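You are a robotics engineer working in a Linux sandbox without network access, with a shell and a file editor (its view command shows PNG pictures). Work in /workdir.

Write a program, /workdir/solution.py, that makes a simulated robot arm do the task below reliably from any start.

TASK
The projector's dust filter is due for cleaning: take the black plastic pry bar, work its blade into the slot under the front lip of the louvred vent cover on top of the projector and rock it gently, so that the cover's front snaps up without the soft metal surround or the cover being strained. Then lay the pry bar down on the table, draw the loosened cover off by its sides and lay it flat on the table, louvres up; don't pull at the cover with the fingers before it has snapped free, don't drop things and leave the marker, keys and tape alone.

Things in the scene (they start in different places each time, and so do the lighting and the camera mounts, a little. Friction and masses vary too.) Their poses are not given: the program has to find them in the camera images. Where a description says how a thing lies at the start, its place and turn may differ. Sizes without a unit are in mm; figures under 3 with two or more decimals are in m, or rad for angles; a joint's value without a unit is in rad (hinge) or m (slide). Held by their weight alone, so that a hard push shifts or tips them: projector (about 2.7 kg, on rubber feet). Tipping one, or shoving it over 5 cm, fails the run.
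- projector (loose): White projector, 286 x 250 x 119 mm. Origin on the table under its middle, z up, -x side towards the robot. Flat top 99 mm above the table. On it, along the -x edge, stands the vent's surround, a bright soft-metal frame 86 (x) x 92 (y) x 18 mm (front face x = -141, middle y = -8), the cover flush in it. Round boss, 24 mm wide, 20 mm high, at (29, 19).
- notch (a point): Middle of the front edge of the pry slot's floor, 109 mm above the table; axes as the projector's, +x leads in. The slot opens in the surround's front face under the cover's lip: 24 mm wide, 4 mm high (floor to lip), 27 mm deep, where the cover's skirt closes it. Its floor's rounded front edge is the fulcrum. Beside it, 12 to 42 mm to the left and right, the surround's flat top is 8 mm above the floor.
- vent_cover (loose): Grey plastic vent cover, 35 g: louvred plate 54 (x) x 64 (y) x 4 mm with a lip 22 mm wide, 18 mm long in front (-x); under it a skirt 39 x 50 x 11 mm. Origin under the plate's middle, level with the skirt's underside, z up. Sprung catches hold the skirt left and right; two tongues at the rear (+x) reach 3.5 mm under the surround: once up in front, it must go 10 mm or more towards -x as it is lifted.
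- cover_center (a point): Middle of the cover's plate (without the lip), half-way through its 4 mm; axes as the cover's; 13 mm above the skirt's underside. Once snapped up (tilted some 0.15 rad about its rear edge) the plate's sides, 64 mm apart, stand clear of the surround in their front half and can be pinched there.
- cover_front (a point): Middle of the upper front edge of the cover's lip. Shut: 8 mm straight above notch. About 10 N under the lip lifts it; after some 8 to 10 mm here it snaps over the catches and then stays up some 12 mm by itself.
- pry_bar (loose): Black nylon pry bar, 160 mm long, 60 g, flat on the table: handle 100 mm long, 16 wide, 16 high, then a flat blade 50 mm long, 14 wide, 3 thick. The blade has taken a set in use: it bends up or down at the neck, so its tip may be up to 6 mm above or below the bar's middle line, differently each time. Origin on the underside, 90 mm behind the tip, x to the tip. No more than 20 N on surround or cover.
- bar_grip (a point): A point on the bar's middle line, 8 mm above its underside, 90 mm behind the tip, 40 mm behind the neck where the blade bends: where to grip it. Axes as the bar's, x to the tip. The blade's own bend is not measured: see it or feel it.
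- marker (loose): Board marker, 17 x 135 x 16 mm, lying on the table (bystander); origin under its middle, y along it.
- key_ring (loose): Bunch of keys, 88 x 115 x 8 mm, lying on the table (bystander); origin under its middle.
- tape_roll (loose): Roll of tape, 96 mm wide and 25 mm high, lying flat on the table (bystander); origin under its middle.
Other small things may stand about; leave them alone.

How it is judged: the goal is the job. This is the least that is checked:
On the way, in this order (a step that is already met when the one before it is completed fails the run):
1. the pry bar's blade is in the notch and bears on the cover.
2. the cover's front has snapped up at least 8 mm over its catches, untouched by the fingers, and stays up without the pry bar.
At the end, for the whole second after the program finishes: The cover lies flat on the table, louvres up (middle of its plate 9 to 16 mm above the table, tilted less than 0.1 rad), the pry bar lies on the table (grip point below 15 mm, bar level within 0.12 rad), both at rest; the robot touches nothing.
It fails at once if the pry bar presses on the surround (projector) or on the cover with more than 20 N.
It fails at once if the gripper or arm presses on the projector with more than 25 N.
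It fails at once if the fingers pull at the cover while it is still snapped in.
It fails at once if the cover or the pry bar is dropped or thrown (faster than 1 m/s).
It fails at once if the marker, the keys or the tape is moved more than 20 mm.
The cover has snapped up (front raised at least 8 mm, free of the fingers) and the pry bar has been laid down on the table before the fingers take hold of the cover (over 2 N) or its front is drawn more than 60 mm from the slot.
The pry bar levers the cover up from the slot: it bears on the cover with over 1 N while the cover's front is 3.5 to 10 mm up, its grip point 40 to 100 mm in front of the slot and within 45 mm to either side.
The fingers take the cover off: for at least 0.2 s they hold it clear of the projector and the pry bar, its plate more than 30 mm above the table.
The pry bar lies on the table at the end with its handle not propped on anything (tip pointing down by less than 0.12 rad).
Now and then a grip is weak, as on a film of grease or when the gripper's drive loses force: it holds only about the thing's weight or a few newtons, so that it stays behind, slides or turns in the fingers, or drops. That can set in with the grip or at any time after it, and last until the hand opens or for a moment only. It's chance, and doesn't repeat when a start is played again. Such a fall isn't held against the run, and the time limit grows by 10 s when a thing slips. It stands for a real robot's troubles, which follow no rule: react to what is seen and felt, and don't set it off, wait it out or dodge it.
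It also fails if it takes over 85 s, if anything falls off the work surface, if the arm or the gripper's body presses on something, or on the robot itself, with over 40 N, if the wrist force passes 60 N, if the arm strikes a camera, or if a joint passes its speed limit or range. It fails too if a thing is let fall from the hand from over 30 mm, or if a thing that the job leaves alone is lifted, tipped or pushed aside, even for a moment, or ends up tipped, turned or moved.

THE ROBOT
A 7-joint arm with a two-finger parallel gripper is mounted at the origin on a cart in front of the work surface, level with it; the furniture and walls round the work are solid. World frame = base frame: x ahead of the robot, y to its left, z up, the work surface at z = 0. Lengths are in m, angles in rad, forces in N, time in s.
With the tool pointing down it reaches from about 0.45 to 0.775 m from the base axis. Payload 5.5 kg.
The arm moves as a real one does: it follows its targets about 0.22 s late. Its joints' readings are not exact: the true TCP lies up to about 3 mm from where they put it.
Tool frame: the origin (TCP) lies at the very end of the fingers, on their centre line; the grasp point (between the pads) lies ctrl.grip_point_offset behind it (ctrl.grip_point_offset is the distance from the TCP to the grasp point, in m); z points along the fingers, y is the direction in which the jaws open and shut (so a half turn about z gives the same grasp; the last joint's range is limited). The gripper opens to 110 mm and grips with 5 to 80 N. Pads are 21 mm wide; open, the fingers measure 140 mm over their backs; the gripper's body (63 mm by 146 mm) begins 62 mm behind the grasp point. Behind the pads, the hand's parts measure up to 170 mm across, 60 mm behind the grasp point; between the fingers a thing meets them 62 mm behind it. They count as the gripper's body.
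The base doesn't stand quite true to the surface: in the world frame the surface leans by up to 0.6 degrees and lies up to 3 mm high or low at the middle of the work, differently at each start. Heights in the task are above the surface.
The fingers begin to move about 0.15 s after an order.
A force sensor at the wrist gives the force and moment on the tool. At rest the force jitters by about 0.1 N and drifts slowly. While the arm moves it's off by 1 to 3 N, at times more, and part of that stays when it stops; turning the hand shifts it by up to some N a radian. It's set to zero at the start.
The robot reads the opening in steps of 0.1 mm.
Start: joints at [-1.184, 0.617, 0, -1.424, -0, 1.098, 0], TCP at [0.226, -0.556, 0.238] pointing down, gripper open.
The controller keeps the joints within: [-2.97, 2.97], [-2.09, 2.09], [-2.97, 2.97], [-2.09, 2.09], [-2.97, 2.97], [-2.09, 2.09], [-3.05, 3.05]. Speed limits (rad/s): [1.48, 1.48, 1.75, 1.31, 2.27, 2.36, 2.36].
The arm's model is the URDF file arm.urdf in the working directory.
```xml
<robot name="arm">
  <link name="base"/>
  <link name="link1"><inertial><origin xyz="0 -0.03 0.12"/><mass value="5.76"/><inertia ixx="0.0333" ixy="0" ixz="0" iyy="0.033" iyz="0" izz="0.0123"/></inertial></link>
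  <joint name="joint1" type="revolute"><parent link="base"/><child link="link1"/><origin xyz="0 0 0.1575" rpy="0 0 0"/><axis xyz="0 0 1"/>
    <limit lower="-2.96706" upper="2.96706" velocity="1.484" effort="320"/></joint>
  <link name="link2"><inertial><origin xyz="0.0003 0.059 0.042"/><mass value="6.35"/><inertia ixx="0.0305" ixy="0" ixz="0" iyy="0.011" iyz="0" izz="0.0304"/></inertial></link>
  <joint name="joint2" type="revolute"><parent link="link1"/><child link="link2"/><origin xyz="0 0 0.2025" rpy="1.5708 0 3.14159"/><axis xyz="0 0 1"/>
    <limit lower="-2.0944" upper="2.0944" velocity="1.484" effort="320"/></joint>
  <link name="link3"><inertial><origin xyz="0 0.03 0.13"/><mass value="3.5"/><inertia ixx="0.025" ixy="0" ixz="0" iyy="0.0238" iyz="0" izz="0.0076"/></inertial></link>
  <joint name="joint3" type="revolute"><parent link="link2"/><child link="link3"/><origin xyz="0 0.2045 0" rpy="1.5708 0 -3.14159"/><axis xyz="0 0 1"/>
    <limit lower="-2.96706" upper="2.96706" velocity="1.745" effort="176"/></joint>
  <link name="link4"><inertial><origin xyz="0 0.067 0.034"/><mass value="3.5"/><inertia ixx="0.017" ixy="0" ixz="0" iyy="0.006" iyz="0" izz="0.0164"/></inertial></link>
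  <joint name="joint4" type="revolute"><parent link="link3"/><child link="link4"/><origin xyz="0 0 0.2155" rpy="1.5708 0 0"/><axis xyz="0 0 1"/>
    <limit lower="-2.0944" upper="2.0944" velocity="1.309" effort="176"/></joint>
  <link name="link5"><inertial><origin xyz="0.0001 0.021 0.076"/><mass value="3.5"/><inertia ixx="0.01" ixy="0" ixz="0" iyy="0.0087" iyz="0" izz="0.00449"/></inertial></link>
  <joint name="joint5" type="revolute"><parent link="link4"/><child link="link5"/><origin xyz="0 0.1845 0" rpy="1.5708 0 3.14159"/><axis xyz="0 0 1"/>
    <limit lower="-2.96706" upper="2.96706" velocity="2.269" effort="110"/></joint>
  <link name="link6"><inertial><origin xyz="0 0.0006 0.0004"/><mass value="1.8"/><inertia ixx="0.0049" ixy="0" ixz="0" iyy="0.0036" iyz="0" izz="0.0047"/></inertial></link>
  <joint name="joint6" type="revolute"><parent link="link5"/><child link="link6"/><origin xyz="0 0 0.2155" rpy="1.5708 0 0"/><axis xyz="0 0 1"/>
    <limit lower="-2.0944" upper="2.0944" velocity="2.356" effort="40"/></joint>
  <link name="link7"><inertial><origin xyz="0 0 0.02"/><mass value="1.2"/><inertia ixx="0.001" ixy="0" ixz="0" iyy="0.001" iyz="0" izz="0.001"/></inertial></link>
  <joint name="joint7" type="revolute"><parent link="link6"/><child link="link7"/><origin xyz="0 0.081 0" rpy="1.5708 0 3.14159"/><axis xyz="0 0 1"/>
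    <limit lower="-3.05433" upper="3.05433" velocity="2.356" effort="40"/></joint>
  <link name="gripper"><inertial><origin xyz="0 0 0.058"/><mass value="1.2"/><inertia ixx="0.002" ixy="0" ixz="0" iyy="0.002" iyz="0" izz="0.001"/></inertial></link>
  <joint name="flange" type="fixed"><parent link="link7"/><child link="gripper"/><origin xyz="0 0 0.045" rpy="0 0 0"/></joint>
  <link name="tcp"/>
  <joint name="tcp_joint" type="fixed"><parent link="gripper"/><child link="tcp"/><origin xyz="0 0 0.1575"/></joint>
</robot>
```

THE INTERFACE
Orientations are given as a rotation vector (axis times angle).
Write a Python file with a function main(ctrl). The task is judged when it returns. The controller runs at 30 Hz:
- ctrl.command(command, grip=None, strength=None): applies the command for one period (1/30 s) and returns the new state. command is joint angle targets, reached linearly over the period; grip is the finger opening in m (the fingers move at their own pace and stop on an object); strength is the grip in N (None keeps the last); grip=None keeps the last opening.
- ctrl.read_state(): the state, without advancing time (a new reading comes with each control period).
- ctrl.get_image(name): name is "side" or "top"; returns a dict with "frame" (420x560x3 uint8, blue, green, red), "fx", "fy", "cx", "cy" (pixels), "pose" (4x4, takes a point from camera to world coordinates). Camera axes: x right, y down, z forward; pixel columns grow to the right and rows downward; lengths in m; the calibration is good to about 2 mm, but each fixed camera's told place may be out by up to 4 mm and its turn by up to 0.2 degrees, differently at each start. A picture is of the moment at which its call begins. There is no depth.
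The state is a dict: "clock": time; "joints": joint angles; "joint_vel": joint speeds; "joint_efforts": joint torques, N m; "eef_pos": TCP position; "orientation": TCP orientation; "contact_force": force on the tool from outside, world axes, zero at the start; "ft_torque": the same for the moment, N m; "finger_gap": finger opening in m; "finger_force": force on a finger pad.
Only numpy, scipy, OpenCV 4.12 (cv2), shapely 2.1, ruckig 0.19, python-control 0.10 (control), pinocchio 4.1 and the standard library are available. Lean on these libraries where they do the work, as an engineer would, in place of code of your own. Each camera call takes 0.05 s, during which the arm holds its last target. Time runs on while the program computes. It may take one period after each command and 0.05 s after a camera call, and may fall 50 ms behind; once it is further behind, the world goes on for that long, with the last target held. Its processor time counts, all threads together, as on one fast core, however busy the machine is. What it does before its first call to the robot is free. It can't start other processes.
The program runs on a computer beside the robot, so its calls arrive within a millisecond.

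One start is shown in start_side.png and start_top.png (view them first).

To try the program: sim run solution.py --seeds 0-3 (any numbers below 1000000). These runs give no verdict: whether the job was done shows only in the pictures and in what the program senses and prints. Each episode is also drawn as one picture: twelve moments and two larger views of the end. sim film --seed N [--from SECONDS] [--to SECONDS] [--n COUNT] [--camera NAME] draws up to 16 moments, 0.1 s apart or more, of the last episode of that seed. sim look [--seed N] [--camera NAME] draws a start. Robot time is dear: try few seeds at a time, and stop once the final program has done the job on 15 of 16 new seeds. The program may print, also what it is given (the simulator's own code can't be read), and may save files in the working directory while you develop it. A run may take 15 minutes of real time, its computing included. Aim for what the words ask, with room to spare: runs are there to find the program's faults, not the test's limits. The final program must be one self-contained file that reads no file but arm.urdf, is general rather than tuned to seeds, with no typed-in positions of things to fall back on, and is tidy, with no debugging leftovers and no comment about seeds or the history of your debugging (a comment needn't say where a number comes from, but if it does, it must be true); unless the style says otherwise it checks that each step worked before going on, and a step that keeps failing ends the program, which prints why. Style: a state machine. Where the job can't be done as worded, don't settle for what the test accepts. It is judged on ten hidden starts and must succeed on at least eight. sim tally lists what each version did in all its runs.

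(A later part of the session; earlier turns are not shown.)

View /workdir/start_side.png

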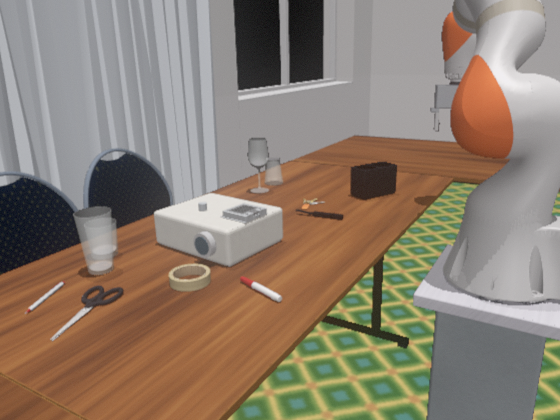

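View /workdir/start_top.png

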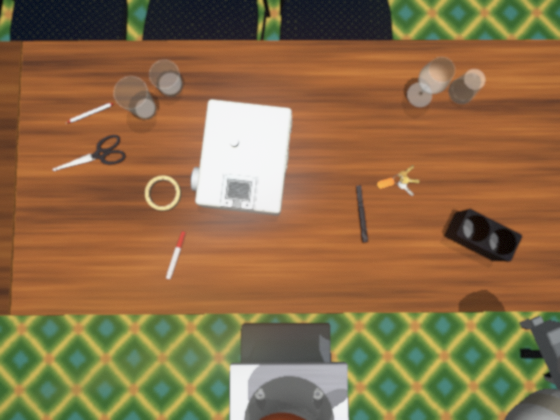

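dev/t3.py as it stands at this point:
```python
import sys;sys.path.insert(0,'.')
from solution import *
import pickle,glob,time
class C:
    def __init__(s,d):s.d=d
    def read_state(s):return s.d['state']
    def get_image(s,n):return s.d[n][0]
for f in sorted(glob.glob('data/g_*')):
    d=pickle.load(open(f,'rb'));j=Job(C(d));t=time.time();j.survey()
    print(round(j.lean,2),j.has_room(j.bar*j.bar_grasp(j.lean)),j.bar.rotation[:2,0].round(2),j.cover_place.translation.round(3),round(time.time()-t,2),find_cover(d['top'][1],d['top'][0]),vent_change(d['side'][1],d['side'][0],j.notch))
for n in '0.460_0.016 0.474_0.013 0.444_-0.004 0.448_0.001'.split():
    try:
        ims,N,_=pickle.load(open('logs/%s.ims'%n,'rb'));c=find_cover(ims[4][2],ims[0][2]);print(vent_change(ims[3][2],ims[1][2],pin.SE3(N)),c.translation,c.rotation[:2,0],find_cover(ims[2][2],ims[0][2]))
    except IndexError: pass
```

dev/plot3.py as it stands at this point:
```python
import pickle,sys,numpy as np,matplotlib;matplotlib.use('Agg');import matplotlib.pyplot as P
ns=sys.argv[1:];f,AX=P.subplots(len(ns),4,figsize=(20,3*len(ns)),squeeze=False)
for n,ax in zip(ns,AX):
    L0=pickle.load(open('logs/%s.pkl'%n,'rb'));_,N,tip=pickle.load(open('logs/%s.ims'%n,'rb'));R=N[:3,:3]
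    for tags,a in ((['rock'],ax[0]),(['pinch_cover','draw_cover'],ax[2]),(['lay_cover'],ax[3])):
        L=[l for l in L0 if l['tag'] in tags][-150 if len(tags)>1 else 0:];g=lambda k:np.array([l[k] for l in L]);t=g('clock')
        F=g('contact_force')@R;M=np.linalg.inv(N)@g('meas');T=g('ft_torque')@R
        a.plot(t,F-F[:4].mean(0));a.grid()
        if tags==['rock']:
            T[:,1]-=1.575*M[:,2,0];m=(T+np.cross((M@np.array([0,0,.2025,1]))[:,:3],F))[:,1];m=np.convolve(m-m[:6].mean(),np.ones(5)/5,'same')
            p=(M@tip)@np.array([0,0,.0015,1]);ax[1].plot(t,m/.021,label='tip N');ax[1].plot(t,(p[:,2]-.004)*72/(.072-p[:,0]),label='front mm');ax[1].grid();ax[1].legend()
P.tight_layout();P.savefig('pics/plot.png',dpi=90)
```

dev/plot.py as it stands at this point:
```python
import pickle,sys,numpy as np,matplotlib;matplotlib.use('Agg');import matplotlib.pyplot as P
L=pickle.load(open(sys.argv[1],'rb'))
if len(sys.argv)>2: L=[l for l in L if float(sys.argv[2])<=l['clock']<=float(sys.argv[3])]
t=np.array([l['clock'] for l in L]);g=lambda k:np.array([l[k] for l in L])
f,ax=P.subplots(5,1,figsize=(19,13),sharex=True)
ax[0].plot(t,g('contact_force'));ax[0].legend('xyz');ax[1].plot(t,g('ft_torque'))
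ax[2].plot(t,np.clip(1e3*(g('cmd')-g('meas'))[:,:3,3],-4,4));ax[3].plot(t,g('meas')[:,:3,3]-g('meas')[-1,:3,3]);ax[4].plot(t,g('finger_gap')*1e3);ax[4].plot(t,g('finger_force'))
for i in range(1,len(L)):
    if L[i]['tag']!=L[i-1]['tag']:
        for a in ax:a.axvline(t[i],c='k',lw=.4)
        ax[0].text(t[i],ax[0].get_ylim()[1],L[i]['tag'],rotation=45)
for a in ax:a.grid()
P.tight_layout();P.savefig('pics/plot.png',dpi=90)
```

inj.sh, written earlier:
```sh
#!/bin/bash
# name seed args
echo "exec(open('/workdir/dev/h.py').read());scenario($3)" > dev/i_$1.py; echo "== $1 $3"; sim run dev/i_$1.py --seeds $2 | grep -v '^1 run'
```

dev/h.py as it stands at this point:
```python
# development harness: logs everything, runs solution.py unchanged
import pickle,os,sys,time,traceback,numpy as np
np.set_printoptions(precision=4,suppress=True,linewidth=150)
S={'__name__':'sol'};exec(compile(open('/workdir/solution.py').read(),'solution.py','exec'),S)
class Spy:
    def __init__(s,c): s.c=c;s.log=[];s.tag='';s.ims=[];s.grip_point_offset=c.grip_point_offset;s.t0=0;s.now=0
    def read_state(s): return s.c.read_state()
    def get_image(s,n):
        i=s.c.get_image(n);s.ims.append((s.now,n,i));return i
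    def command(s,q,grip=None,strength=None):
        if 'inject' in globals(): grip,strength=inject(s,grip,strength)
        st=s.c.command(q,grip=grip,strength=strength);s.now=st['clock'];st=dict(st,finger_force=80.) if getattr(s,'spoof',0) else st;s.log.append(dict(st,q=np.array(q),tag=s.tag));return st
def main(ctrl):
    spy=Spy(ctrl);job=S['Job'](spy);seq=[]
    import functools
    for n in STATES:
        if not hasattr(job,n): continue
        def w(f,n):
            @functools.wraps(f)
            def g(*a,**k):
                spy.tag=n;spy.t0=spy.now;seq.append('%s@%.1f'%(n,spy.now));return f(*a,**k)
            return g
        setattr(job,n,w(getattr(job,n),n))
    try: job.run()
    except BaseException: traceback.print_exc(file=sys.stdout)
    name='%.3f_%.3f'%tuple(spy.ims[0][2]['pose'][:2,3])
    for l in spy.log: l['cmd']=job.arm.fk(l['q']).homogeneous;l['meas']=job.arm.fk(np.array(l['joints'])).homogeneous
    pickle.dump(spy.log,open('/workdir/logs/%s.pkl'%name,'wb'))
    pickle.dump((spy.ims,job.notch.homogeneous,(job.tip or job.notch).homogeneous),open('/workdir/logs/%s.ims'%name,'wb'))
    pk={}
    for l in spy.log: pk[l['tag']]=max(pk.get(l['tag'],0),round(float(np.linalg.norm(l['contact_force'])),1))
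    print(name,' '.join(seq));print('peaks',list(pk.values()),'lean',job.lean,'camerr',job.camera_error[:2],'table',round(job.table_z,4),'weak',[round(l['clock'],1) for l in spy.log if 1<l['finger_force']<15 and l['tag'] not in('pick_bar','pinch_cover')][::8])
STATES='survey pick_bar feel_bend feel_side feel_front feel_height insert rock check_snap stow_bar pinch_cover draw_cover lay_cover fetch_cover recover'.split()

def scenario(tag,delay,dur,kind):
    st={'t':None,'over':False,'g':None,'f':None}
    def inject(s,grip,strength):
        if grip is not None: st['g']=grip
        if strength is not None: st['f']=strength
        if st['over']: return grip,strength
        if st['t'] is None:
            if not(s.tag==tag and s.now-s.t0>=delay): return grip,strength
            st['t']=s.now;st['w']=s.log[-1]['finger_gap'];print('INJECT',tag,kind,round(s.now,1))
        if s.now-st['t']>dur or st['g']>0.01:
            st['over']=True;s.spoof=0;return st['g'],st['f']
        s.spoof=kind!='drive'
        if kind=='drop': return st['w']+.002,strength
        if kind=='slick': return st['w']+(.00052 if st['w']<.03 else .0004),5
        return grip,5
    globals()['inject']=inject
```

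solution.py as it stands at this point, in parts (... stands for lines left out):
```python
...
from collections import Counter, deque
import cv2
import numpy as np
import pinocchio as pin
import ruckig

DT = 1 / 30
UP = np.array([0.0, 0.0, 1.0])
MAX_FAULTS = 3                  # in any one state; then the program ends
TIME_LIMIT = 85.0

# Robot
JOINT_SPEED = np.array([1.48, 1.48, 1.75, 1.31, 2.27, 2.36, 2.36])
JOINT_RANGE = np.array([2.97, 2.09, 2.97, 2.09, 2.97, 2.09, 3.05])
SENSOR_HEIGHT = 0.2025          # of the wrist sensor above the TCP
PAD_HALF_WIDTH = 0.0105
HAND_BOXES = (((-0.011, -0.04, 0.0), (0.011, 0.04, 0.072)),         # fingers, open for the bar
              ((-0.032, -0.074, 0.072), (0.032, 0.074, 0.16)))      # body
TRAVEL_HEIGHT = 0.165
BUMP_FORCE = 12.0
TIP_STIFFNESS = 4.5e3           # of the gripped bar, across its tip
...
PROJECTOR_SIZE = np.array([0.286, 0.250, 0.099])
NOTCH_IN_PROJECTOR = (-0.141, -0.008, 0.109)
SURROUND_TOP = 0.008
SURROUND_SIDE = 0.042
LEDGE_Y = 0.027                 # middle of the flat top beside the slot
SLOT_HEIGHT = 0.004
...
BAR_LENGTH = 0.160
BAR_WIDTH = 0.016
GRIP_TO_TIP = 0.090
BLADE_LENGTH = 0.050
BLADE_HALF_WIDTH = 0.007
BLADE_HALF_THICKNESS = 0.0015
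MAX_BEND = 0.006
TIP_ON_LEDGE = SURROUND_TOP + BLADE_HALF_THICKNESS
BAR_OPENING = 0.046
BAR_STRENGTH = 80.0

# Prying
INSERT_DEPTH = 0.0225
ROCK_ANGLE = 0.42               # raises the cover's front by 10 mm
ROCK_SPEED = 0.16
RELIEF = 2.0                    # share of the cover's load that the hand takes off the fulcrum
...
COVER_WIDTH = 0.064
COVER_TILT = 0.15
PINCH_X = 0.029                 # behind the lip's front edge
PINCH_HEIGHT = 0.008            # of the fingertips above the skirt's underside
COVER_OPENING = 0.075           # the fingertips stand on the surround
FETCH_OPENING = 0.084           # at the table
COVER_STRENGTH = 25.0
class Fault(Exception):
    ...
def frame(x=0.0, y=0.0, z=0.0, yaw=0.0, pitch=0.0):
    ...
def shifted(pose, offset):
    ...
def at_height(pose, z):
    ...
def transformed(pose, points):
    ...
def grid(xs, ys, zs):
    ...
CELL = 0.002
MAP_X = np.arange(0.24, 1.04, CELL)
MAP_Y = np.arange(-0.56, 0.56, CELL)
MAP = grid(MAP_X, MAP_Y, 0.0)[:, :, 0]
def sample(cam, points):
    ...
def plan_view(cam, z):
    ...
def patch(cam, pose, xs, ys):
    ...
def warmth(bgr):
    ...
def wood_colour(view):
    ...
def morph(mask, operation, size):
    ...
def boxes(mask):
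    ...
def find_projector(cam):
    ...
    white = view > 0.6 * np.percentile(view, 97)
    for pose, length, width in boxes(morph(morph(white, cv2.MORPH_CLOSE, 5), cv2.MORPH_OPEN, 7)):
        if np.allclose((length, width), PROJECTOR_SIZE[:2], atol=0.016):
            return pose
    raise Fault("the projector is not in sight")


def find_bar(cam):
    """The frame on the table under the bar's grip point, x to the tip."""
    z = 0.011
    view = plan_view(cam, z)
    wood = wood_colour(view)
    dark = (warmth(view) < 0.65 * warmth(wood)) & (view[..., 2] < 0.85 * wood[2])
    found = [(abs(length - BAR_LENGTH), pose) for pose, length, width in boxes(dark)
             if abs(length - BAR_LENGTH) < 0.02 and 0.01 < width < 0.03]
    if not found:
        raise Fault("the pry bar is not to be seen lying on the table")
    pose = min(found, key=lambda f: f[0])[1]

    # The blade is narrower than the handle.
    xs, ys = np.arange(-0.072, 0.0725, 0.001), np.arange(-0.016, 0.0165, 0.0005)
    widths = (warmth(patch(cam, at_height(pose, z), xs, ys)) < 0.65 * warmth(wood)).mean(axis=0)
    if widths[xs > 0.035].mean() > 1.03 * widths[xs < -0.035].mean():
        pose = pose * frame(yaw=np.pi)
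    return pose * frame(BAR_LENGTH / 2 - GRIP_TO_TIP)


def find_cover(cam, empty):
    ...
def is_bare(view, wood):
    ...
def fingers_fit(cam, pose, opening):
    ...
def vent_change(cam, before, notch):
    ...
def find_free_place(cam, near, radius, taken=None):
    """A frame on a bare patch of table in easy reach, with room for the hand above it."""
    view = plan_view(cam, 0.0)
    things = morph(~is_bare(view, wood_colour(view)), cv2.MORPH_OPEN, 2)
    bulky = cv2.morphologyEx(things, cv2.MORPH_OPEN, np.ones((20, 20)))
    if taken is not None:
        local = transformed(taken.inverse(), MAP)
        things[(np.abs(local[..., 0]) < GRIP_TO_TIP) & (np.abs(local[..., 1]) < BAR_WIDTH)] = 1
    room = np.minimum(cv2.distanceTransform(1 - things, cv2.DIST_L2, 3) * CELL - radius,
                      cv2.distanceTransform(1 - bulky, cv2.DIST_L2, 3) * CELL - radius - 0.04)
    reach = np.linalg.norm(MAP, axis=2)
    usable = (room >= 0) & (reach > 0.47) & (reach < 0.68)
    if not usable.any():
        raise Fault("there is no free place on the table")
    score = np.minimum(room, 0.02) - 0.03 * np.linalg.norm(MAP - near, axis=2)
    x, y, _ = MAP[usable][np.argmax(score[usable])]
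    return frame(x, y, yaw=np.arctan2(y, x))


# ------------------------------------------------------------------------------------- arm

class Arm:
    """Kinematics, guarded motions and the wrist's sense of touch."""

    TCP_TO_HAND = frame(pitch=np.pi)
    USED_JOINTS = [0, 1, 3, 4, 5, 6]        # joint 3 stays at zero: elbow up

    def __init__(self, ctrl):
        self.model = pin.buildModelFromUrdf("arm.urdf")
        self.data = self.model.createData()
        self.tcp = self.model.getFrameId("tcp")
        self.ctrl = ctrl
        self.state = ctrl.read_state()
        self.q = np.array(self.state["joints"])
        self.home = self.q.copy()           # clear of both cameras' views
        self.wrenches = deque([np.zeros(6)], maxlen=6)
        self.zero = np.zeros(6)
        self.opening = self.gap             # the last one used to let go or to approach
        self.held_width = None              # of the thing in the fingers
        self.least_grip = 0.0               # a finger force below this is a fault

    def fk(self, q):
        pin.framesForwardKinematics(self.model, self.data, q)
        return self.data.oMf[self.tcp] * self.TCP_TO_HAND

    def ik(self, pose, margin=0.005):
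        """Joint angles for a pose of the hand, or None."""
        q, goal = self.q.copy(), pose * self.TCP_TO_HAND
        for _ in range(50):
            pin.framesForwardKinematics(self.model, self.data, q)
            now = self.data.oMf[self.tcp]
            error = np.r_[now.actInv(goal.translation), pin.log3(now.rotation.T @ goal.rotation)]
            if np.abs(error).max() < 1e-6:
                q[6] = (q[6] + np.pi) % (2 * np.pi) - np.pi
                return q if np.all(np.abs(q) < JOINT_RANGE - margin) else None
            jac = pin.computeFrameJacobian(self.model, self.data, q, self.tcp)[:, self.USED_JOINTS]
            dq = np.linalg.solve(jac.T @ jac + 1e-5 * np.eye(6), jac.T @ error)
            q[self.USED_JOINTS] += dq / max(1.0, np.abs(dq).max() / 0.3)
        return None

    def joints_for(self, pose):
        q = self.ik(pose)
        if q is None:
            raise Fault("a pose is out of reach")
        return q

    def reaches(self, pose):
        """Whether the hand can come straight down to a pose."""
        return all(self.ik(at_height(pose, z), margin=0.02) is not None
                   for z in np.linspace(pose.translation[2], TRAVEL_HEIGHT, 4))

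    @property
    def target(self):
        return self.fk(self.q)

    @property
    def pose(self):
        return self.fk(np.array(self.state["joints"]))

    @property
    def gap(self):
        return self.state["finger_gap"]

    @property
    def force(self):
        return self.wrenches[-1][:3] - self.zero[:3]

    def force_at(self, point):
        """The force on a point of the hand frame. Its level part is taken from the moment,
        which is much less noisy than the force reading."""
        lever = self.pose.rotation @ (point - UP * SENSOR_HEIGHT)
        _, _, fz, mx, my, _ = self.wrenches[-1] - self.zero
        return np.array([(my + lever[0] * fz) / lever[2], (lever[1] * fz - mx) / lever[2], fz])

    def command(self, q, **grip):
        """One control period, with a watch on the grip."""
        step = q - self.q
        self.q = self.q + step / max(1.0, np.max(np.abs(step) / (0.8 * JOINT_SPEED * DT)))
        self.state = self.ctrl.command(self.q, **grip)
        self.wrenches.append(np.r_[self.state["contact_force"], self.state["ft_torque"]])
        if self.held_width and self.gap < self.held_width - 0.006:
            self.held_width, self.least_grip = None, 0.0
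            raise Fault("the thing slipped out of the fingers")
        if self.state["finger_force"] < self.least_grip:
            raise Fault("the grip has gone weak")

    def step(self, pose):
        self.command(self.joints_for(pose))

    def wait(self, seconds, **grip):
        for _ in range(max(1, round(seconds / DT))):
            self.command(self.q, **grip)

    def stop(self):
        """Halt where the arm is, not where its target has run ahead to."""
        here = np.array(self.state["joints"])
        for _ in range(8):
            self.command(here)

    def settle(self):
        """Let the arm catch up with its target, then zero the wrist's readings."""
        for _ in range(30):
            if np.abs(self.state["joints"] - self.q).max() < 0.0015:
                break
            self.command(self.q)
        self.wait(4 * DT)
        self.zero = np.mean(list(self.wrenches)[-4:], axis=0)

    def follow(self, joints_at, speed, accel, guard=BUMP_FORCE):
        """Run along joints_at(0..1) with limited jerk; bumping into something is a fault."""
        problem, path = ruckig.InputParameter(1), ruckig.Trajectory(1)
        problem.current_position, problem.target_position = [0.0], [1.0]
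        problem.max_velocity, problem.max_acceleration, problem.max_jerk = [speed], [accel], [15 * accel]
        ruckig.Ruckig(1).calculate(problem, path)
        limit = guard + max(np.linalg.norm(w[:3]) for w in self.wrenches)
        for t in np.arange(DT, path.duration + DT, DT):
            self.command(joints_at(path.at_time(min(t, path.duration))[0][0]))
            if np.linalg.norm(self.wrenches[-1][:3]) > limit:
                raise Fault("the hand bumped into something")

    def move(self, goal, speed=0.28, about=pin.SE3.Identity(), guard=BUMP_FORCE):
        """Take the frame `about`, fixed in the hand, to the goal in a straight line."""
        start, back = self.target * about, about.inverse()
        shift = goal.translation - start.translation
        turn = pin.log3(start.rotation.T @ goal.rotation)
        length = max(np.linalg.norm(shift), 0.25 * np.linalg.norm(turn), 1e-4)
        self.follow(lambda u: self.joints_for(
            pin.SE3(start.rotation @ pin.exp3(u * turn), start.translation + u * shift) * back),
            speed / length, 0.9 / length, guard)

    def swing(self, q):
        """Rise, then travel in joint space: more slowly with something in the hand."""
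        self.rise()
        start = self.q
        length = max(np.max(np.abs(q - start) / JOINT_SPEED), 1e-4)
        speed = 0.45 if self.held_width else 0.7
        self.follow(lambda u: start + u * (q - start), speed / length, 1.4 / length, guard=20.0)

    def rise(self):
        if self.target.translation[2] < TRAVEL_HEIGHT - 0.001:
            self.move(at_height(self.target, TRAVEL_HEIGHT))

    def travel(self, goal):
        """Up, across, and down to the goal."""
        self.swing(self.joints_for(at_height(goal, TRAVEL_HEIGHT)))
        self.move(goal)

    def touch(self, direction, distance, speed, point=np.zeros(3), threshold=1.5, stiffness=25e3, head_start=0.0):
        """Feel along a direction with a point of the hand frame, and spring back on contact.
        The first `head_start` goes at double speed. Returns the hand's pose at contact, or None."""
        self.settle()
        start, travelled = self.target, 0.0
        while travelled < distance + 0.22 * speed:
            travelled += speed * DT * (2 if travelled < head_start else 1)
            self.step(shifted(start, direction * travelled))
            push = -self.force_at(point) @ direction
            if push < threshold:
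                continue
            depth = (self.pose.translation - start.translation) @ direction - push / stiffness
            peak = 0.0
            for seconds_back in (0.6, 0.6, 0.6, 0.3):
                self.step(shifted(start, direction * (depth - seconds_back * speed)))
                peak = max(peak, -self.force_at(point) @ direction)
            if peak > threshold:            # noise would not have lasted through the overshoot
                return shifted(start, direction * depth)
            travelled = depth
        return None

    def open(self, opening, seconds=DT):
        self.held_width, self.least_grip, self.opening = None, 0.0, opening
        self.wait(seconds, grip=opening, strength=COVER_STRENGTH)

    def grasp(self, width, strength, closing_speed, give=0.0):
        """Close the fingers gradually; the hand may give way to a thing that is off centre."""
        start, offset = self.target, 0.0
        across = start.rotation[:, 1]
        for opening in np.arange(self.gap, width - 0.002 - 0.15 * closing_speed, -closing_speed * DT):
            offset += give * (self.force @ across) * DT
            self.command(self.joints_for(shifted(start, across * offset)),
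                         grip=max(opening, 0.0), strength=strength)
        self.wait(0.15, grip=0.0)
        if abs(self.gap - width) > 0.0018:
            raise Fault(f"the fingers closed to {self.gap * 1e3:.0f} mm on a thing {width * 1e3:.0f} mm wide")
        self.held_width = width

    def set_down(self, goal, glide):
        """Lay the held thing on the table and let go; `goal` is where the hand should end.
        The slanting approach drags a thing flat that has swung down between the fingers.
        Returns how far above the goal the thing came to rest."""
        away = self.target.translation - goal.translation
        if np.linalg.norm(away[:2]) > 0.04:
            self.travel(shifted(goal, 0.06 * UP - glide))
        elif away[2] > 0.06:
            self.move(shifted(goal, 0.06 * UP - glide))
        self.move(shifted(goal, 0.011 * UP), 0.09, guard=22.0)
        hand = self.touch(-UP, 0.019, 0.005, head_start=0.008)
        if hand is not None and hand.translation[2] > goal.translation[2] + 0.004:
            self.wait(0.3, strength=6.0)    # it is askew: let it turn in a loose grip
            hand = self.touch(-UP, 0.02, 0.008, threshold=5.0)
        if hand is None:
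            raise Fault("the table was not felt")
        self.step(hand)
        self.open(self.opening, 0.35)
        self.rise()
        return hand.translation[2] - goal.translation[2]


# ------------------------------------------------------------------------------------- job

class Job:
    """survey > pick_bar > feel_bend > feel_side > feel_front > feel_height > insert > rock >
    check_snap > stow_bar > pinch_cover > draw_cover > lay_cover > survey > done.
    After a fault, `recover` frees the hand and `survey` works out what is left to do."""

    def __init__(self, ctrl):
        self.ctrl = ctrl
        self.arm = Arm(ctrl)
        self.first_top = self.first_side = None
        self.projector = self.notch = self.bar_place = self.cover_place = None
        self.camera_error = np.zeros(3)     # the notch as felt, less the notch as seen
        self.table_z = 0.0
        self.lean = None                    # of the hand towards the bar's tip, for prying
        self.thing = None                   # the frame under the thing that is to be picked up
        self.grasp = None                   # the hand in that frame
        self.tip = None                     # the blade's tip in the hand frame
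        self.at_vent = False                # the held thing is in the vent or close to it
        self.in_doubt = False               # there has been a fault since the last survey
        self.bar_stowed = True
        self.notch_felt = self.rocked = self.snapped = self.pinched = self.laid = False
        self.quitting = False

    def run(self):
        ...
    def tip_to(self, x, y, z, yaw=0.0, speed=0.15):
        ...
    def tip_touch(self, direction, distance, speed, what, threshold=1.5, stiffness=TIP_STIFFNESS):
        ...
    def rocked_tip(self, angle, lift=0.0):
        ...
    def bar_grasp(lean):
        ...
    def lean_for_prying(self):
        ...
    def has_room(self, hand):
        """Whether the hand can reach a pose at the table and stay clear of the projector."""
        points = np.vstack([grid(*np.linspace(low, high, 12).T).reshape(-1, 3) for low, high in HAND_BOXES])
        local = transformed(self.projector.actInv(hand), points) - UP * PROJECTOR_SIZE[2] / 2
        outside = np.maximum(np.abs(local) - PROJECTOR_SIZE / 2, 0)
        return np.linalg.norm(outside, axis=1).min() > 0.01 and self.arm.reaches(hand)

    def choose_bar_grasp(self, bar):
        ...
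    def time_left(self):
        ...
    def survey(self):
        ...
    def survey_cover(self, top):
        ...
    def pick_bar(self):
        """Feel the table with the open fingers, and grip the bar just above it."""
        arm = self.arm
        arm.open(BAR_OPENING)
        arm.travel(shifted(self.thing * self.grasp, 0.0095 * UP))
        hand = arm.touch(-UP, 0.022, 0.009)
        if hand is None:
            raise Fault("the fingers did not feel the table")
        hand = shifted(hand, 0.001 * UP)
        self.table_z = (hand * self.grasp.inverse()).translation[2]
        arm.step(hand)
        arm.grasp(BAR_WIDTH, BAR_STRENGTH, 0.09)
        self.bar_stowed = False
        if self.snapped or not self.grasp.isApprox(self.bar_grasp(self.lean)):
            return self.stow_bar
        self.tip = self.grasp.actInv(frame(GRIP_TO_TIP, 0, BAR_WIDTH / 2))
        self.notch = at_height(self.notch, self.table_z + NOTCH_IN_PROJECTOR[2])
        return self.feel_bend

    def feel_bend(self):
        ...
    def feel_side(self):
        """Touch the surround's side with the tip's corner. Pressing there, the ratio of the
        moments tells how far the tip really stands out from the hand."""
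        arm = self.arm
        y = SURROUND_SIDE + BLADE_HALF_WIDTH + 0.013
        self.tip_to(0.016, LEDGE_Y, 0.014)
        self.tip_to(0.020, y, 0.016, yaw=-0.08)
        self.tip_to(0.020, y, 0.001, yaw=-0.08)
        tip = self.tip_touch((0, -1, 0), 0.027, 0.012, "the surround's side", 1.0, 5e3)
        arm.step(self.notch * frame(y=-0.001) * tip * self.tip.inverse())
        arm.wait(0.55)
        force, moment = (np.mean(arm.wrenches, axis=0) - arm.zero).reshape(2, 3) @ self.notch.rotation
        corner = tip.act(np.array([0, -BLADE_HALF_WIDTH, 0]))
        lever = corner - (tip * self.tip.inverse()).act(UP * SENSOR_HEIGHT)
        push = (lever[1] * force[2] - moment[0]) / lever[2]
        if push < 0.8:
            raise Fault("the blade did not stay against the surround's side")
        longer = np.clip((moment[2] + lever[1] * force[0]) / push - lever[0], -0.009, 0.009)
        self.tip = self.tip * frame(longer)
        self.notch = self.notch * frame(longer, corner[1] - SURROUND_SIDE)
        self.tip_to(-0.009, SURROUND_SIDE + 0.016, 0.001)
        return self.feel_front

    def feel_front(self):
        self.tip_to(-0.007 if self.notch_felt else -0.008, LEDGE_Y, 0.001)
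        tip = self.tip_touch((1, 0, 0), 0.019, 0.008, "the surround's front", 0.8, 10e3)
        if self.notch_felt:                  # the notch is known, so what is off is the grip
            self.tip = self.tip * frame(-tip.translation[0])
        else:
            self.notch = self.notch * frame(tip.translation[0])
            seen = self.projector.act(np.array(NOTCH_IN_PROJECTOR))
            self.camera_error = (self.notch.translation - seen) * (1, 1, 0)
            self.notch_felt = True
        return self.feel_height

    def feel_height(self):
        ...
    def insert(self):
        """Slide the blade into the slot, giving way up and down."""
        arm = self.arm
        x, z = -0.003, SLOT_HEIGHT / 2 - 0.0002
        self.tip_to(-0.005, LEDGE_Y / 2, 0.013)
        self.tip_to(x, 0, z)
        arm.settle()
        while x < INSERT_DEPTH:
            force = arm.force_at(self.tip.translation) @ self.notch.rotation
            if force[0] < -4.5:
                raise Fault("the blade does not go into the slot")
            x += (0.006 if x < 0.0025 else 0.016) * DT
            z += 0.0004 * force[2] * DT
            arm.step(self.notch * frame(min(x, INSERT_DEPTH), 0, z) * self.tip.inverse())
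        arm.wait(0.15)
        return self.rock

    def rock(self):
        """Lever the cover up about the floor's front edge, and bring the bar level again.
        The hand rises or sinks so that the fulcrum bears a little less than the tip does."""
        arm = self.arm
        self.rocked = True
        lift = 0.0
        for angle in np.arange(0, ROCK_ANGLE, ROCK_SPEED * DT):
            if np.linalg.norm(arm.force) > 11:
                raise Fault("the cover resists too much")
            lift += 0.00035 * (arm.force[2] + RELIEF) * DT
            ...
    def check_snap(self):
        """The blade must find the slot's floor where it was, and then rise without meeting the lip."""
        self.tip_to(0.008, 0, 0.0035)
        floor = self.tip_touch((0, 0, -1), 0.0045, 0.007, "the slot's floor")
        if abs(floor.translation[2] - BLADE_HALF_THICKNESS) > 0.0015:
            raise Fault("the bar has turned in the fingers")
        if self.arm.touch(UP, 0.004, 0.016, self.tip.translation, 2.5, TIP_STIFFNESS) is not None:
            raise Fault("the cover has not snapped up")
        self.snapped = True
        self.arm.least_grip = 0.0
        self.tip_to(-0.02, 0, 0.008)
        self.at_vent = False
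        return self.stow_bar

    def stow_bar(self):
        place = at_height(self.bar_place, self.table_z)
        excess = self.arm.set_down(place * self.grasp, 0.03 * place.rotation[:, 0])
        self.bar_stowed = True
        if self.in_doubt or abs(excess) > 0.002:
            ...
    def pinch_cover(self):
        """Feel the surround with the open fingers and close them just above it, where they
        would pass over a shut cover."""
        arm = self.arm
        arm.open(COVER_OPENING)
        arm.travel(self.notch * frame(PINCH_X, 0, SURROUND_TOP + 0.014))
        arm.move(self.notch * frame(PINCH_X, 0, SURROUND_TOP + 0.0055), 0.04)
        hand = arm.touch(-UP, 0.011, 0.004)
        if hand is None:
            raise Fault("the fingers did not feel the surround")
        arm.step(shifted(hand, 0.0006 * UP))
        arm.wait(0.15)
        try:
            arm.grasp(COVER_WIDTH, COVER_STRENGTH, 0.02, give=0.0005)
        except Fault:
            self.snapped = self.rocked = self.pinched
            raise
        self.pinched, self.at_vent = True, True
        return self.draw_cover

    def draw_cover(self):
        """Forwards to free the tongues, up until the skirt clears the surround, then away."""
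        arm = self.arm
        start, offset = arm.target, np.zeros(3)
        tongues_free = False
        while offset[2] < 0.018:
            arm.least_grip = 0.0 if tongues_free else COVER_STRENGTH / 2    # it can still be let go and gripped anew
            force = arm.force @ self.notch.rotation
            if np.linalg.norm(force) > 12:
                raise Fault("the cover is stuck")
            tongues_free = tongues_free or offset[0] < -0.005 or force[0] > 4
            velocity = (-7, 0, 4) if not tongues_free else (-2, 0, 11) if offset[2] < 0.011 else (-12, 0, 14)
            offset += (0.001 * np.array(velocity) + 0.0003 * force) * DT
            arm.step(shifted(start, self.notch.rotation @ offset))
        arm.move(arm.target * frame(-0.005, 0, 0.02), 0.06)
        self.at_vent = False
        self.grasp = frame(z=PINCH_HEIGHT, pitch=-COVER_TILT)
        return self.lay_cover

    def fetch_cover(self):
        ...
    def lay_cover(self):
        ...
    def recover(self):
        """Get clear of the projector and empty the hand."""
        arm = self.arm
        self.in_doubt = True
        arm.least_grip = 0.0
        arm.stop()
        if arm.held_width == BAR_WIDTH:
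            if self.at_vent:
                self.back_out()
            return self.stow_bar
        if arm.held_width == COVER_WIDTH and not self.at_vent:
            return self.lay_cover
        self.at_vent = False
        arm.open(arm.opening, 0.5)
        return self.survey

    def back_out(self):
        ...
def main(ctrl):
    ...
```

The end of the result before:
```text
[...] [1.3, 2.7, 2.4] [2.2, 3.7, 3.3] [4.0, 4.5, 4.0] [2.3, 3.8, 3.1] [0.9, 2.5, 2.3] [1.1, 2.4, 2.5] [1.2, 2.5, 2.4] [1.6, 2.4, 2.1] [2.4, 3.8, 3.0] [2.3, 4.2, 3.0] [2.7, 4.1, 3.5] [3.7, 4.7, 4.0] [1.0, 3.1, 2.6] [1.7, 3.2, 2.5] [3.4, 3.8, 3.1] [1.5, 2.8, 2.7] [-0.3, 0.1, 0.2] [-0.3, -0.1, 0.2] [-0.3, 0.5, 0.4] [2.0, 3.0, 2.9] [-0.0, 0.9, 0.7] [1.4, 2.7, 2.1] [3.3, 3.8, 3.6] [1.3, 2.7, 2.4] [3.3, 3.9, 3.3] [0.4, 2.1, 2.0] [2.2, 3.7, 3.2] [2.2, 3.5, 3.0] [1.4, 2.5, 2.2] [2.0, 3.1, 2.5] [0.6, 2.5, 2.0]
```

```bash
cd /workdir; python3 - <<'E'
s=open('solution.py').read()
def rep(a,b):
    global s
    assert s.count(a)==1,a
    s=s.replace(a,b)
def between(a,b,new):
    global s
    i=s.index(a);j=s.index(b,i);s=s[:i]+new+s[j:]
rep("MAX_FAULTS = 3 ","MAX_FAULTS = 5 ")
rep("BAR_OPENING = 0.046","BAR_OPENING = 0.050")
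rep("speed = 0.45 if self.held_width","speed = 0.36 if self.held_width")
rep("(0, -1, 0), 0.027,","(0, -1, 0), 0.032,")
between("    # The blade is narrower than the handle.","    return pose * frame(BAR_LENGTH / 2",'''    # The tip is taken to point away from the robot unless the near end is clearly the narrower.
    ys = np.arange(-0.018, 0.0185, 0.0005)
    ends = [patch(cam, at_height(pose, z), sign * np.arange(0.035, 0.072, 0.001), ys) for sign in (-1, 1)]
    near, far = (0.0005 * dip_width((end[..., 2] - end[..., 0]).mean(axis=1)) for end in ends)
    if near < far - 0.001:
        pose = pose * frame(yaw=np.pi)
''')
rep('''def find_bar(cam):''','''def dip_width(profile):
    """The width, in samples, of a dip between two plateaus that may differ in level."""
    middle = np.argmin(np.convolve(profile, np.ones(15), "valid")) + 7
    floor = profile[middle - 4:middle + 5].mean()
    flanks = (profile[:middle], profile[:middle - 1:-1])
    return sum(np.clip((f[:5].mean() - f) / (f[:5].mean() - floor), 0, 1).sum() for f in flanks)


def find_bar(cam):''')
rep('''        return np.linalg.norm(outside, axis=1).min() > 0.01 and''','''        margin = 0.004 if self.notch_felt else 0.013
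        return np.linalg.norm(outside, axis=1).min() > margin and''')
rep('''            self.notch_felt = True
''','''            self.projector = shifted(self.projector, self.camera_error)
            self.bar_place = shifted(self.bar_place, self.camera_error)
            self.notch_felt = True
''')
rep('''        arm.step(hand)
        arm.grasp(BAR_WIDTH, BAR_STRENGTH, 0.09)
''','''        arm.step(hand)
        return self.grip_bar

    def grip_bar(self):
        self.last_grip = self.arm.target, self.grip_bar
        self.arm.grasp(BAR_WIDTH, BAR_STRENGTH, 0.09)
''')
rep('''        arm.wait(0.15)
        try:
            arm.grasp(COVER_WIDTH, COVER_STRENGTH, 0.02, give=0.0005)
        except Fault:
            self.snapped = self.rocked = self.pinched
            raise
        self.pinched, self.at_vent = True, True
''','''        arm.wait(0.15)
        return self.grip_cover

    def grip_cover(self):
        self.last_grip = self.arm.target, self.grip_cover
        try:
            self.arm.grasp(COVER_WIDTH, COVER_STRENGTH, 0.02, give=0.0005)
        except Fault:
            if not self.pinched:            # it is not up after all: pry again
                self.snapped = self.rocked = False
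            raise
        self.pinched = self.at_vent = True
''')
rep('''        self.in_doubt = True
        arm.least_grip = 0.0
        arm.stop()
''','''        arm.least_grip = 0.0
        arm.stop()
        if arm.held_width and not self.quitting:
            pose, grip_state = self.last_grip
            if np.linalg.norm(arm.target.translation - pose.translation) < 0.008:
                arm.move(pose, 0.02)        # it has hardly moved: put it back and grip it anew
                arm.open(arm.opening, 0.45)
                return grip_state
        self.in_doubt = True
''')
rep('''        """Get clear of the projector and empty the hand."""''','''        """Grip anew if that will do; else get clear of the projector and empty the hand."""''')
rep('''        self.tip = None  ''','''        self.last_grip = None               # the hand's pose and the state that closed the fingers
        self.tip = None  ''')
between('    """survey > pick_bar','    def __init__(self, ctrl):\n        self.ctrl = ctrl\n        self.arm','''    """survey > pick_bar > grip_bar > feel_bend > feel_side > feel_front > feel_height > insert >
    rock > check_snap > stow_bar > pinch_cover > grip_cover > draw_cover > lay_cover > survey.
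    After a fault, `recover` frees the hand and `survey` works out what is left to do."""

''')
open('solution.py','w').write(s)
E
sed -i "s/^STATES='survey/STATES='grip_bar grip_cover survey/; s/not in('pick_bar','pinch_cover')/not in('pick_bar','pinch_cover','grip_bar','grip_cover')/" dev/h.py
python3 dev/t3.py 2>&1| head -16
(dev/inj.sh A 6 "'feel_bend',1.7,.3,'drop'" >A.txt &
dev/inj.sh B 13 "'draw_cover',2.2,.3,'drop'" >B.txt &
dev/inj.sh C 11 "'draw_cover',1.3,.3,'drop'" >C.txt &
dev/inj.sh D 14 "'feel_bend',0.0,99,'drive'" >D.txt & wait); cat A.txt B.txt C.txt D.txt
```

```text
Traceback (most recent call last):
  File "/workdir/dev/t3.py", line 10, in <module>
    print(round(j.lean,2),j.has_room(j.bar*j.bar_grasp(j.lean)),j.bar.rotation[:2,0].round(2),j.cover_place.translation.round(3),round(time.time()-t,2),find_cover(d['top'][1],d['top'][0]),vent_change(d['side'][1],d['side'][0],j.notch))
                                     ^^^^^
AttributeError: 'Job' object has no attribute 'bar'
== A 'feel_bend',1.7,.3,'drop'
seed 6: ran (18.23 s)
  peaks (forces smoothed over 0.04 s; joint_speed as a share of its limit): {'wrist_N': 9.29, 'joint_speed': 0.7}
  printed:
    INJECT feel_bend drop 7.4
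    feel_bend: the grip has gone weak
    recover: the thing slipped out of the fingers
    survey: the pry bar is not to be seen lying on the table
    survey: the pry bar is not to be seen lying on the table
    survey: the pry bar is not to be seen lying on the table
    survey: the pry bar is not to be seen lying on the table
    survey: the pry bar is not to be seen lying on the table
    Giving up: survey keeps failing.
    0.456_-0.010 survey@0.0 pick_bar@0.0 grip_bar@5.0 feel_bend@5.7 recover@7.7 recover@7.9 survey@8.7 recover@10.7 survey@11.5 recover@12.0 survey@12.9 recover@13.2 survey@14.1 recover@14.5 survey@15.3 recover@15.7 survey@16.6
    peaks [11.8, 1.6, 3.3, 7.9, 3.9] lean 0.25 camerr [0. 0.] table 0.0022 weak []
seed 6 drawn, picture: /workdir/pics/film_37_6.png
== B 'draw_cover',2.2,.3,'drop'
seed 13: ran (65.26 s, 0.06 s of it while the program computed)
  peaks (forces smoothed over 0.04 s; joint_speed as a share of its limit): {'wrist_N': 17.38, 'joint_speed': 0.7}
  printed:
    INJECT draw_cover drop 43.2
    lay_cover: the thing slipped out of the fingers
    Done: the cover and the pry bar lie on the table.
    0.469_-0.007 survey@0.0 pick_bar@0.0 grip_bar@4.6 feel_bend@5.3 feel_side@9.8 feel_front@14.1 feel_height@16.8 insert@18.9 rock@22.3 check_snap@26.0 stow_bar@28.6 pinch_cover@35.4 grip_cover@40.0 draw_cover@40.9 lay_cover@43.4 recover@43.7 survey@44.4 pinch_cover@46.7 grip_cover@52.0 draw_cover@53.0 lay_cover@55.3 survey@61.6
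    peaks [17.9, 1.2, 3.3, 4.1, 3.9, 2.6, 1.7, 5.8, 2.8, 20.1, 7.3, 7.7, 9.1, 4.8, 2.0, 5.4] lean 0.25 camerr [-0.0018 -0.0033] table -0.0006 weak []
seed 13 drawn, picture: /workdir/pics/film_40_13.png
== C 'draw_cover',1.3,.3,'drop'
seed 11: ran (65.06 s, 0.06 s of it while the program computed)
  peaks (forces smoothed over 0.04 s; joint_speed as a share of its limit): {'wrist_N': 11.77, 'joint_speed': 0.7}
  printed:
    INJECT draw_cover drop 42.4
    draw_cover: the thing slipped out of the fingers
    Done: the cover and the pry bar lie on the table.
    0.434_0.014 survey@0.0 pick_bar@0.0 grip_bar@4.6 feel_bend@5.3 feel_side@10.1 feel_front@14.4 feel_height@16.8 insert@18.7 rock@22.2 check_snap@25.8 stow_bar@28.4 pinch_cover@35.3 grip_cover@40.1 draw_cover@41.1 recover@42.9 survey@43.7 pinch_cover@46.0 grip_cover@51.4 draw_cover@52.4 lay_cover@54.8 survey@61.3
    peaks [13.4, 1.8, 3.5, 3.2, 5.1, 1.8, 1.3, 5.2, 2.1, 12.4, 9.2, 1.3, 10.9, 1.2, 5.2, 3.4] lean 0.45000000000000007 camerr [ 0.005  -0.0029] table -0.0029 weak []
seed 11 drawn, picture: /workdir/pics/film_39_11.png
== D 'feel_bend',0.0,99,'drive'
seed 14: ran (56.51 s, 0.11 s of it while the program computed)
  peaks (forces smoothed over 0.04 s; joint_speed as a share of its limit): {'wrist_N': 7.59, 'joint_speed': 0.69}
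  printed:
    INJECT feel_bend drive 5.3
    feel_bend: the grip has gone weak
    feel_bend: the grip has gone weak
    Done: the cover and the pry bar lie on the table.
    0.431_0.010 survey@0.0 pick_bar@0.0 grip_bar@4.7 feel_bend@5.3 recover@5.4 grip_bar@6.2 feel_bend@6.9 recover@7.0 grip_bar@7.8 feel_bend@8.5 feel_side@12.9 feel_front@17.5 feel_height@20.1 insert@22.2 rock@25.6 check_snap@29.3 stow_bar@31.9 pinch_cover@38.8 grip_cover@43.4 draw_cover@44.4 lay_cover@46.9 survey@53.5
    peaks [8.7, 1.7, 3.2, 1.6, 3.9, 5.3, 1.9, 1.5, 5.8, 2.3, 8.3, 8.9, 7.4, 5.2, 4.0, 4.8] lean 0.40000000000000013 camerr [ 0.0021 -0.0069] table -0.0001 weak [5.4, 5.7, 7.2]
seed 14 drawn, picture: /workdir/pics/film_38_14.png
```

View /workdir/pics/film_37_6.png

```bash
cd /workdir; python3 dev/plot3.py 0.469_-0.007 0.434_0.014 0.431_0.010;python3 dev/plot.py logs/0.469_-0.007.pkl 28 56
```

View /workdir/pics/plot.png

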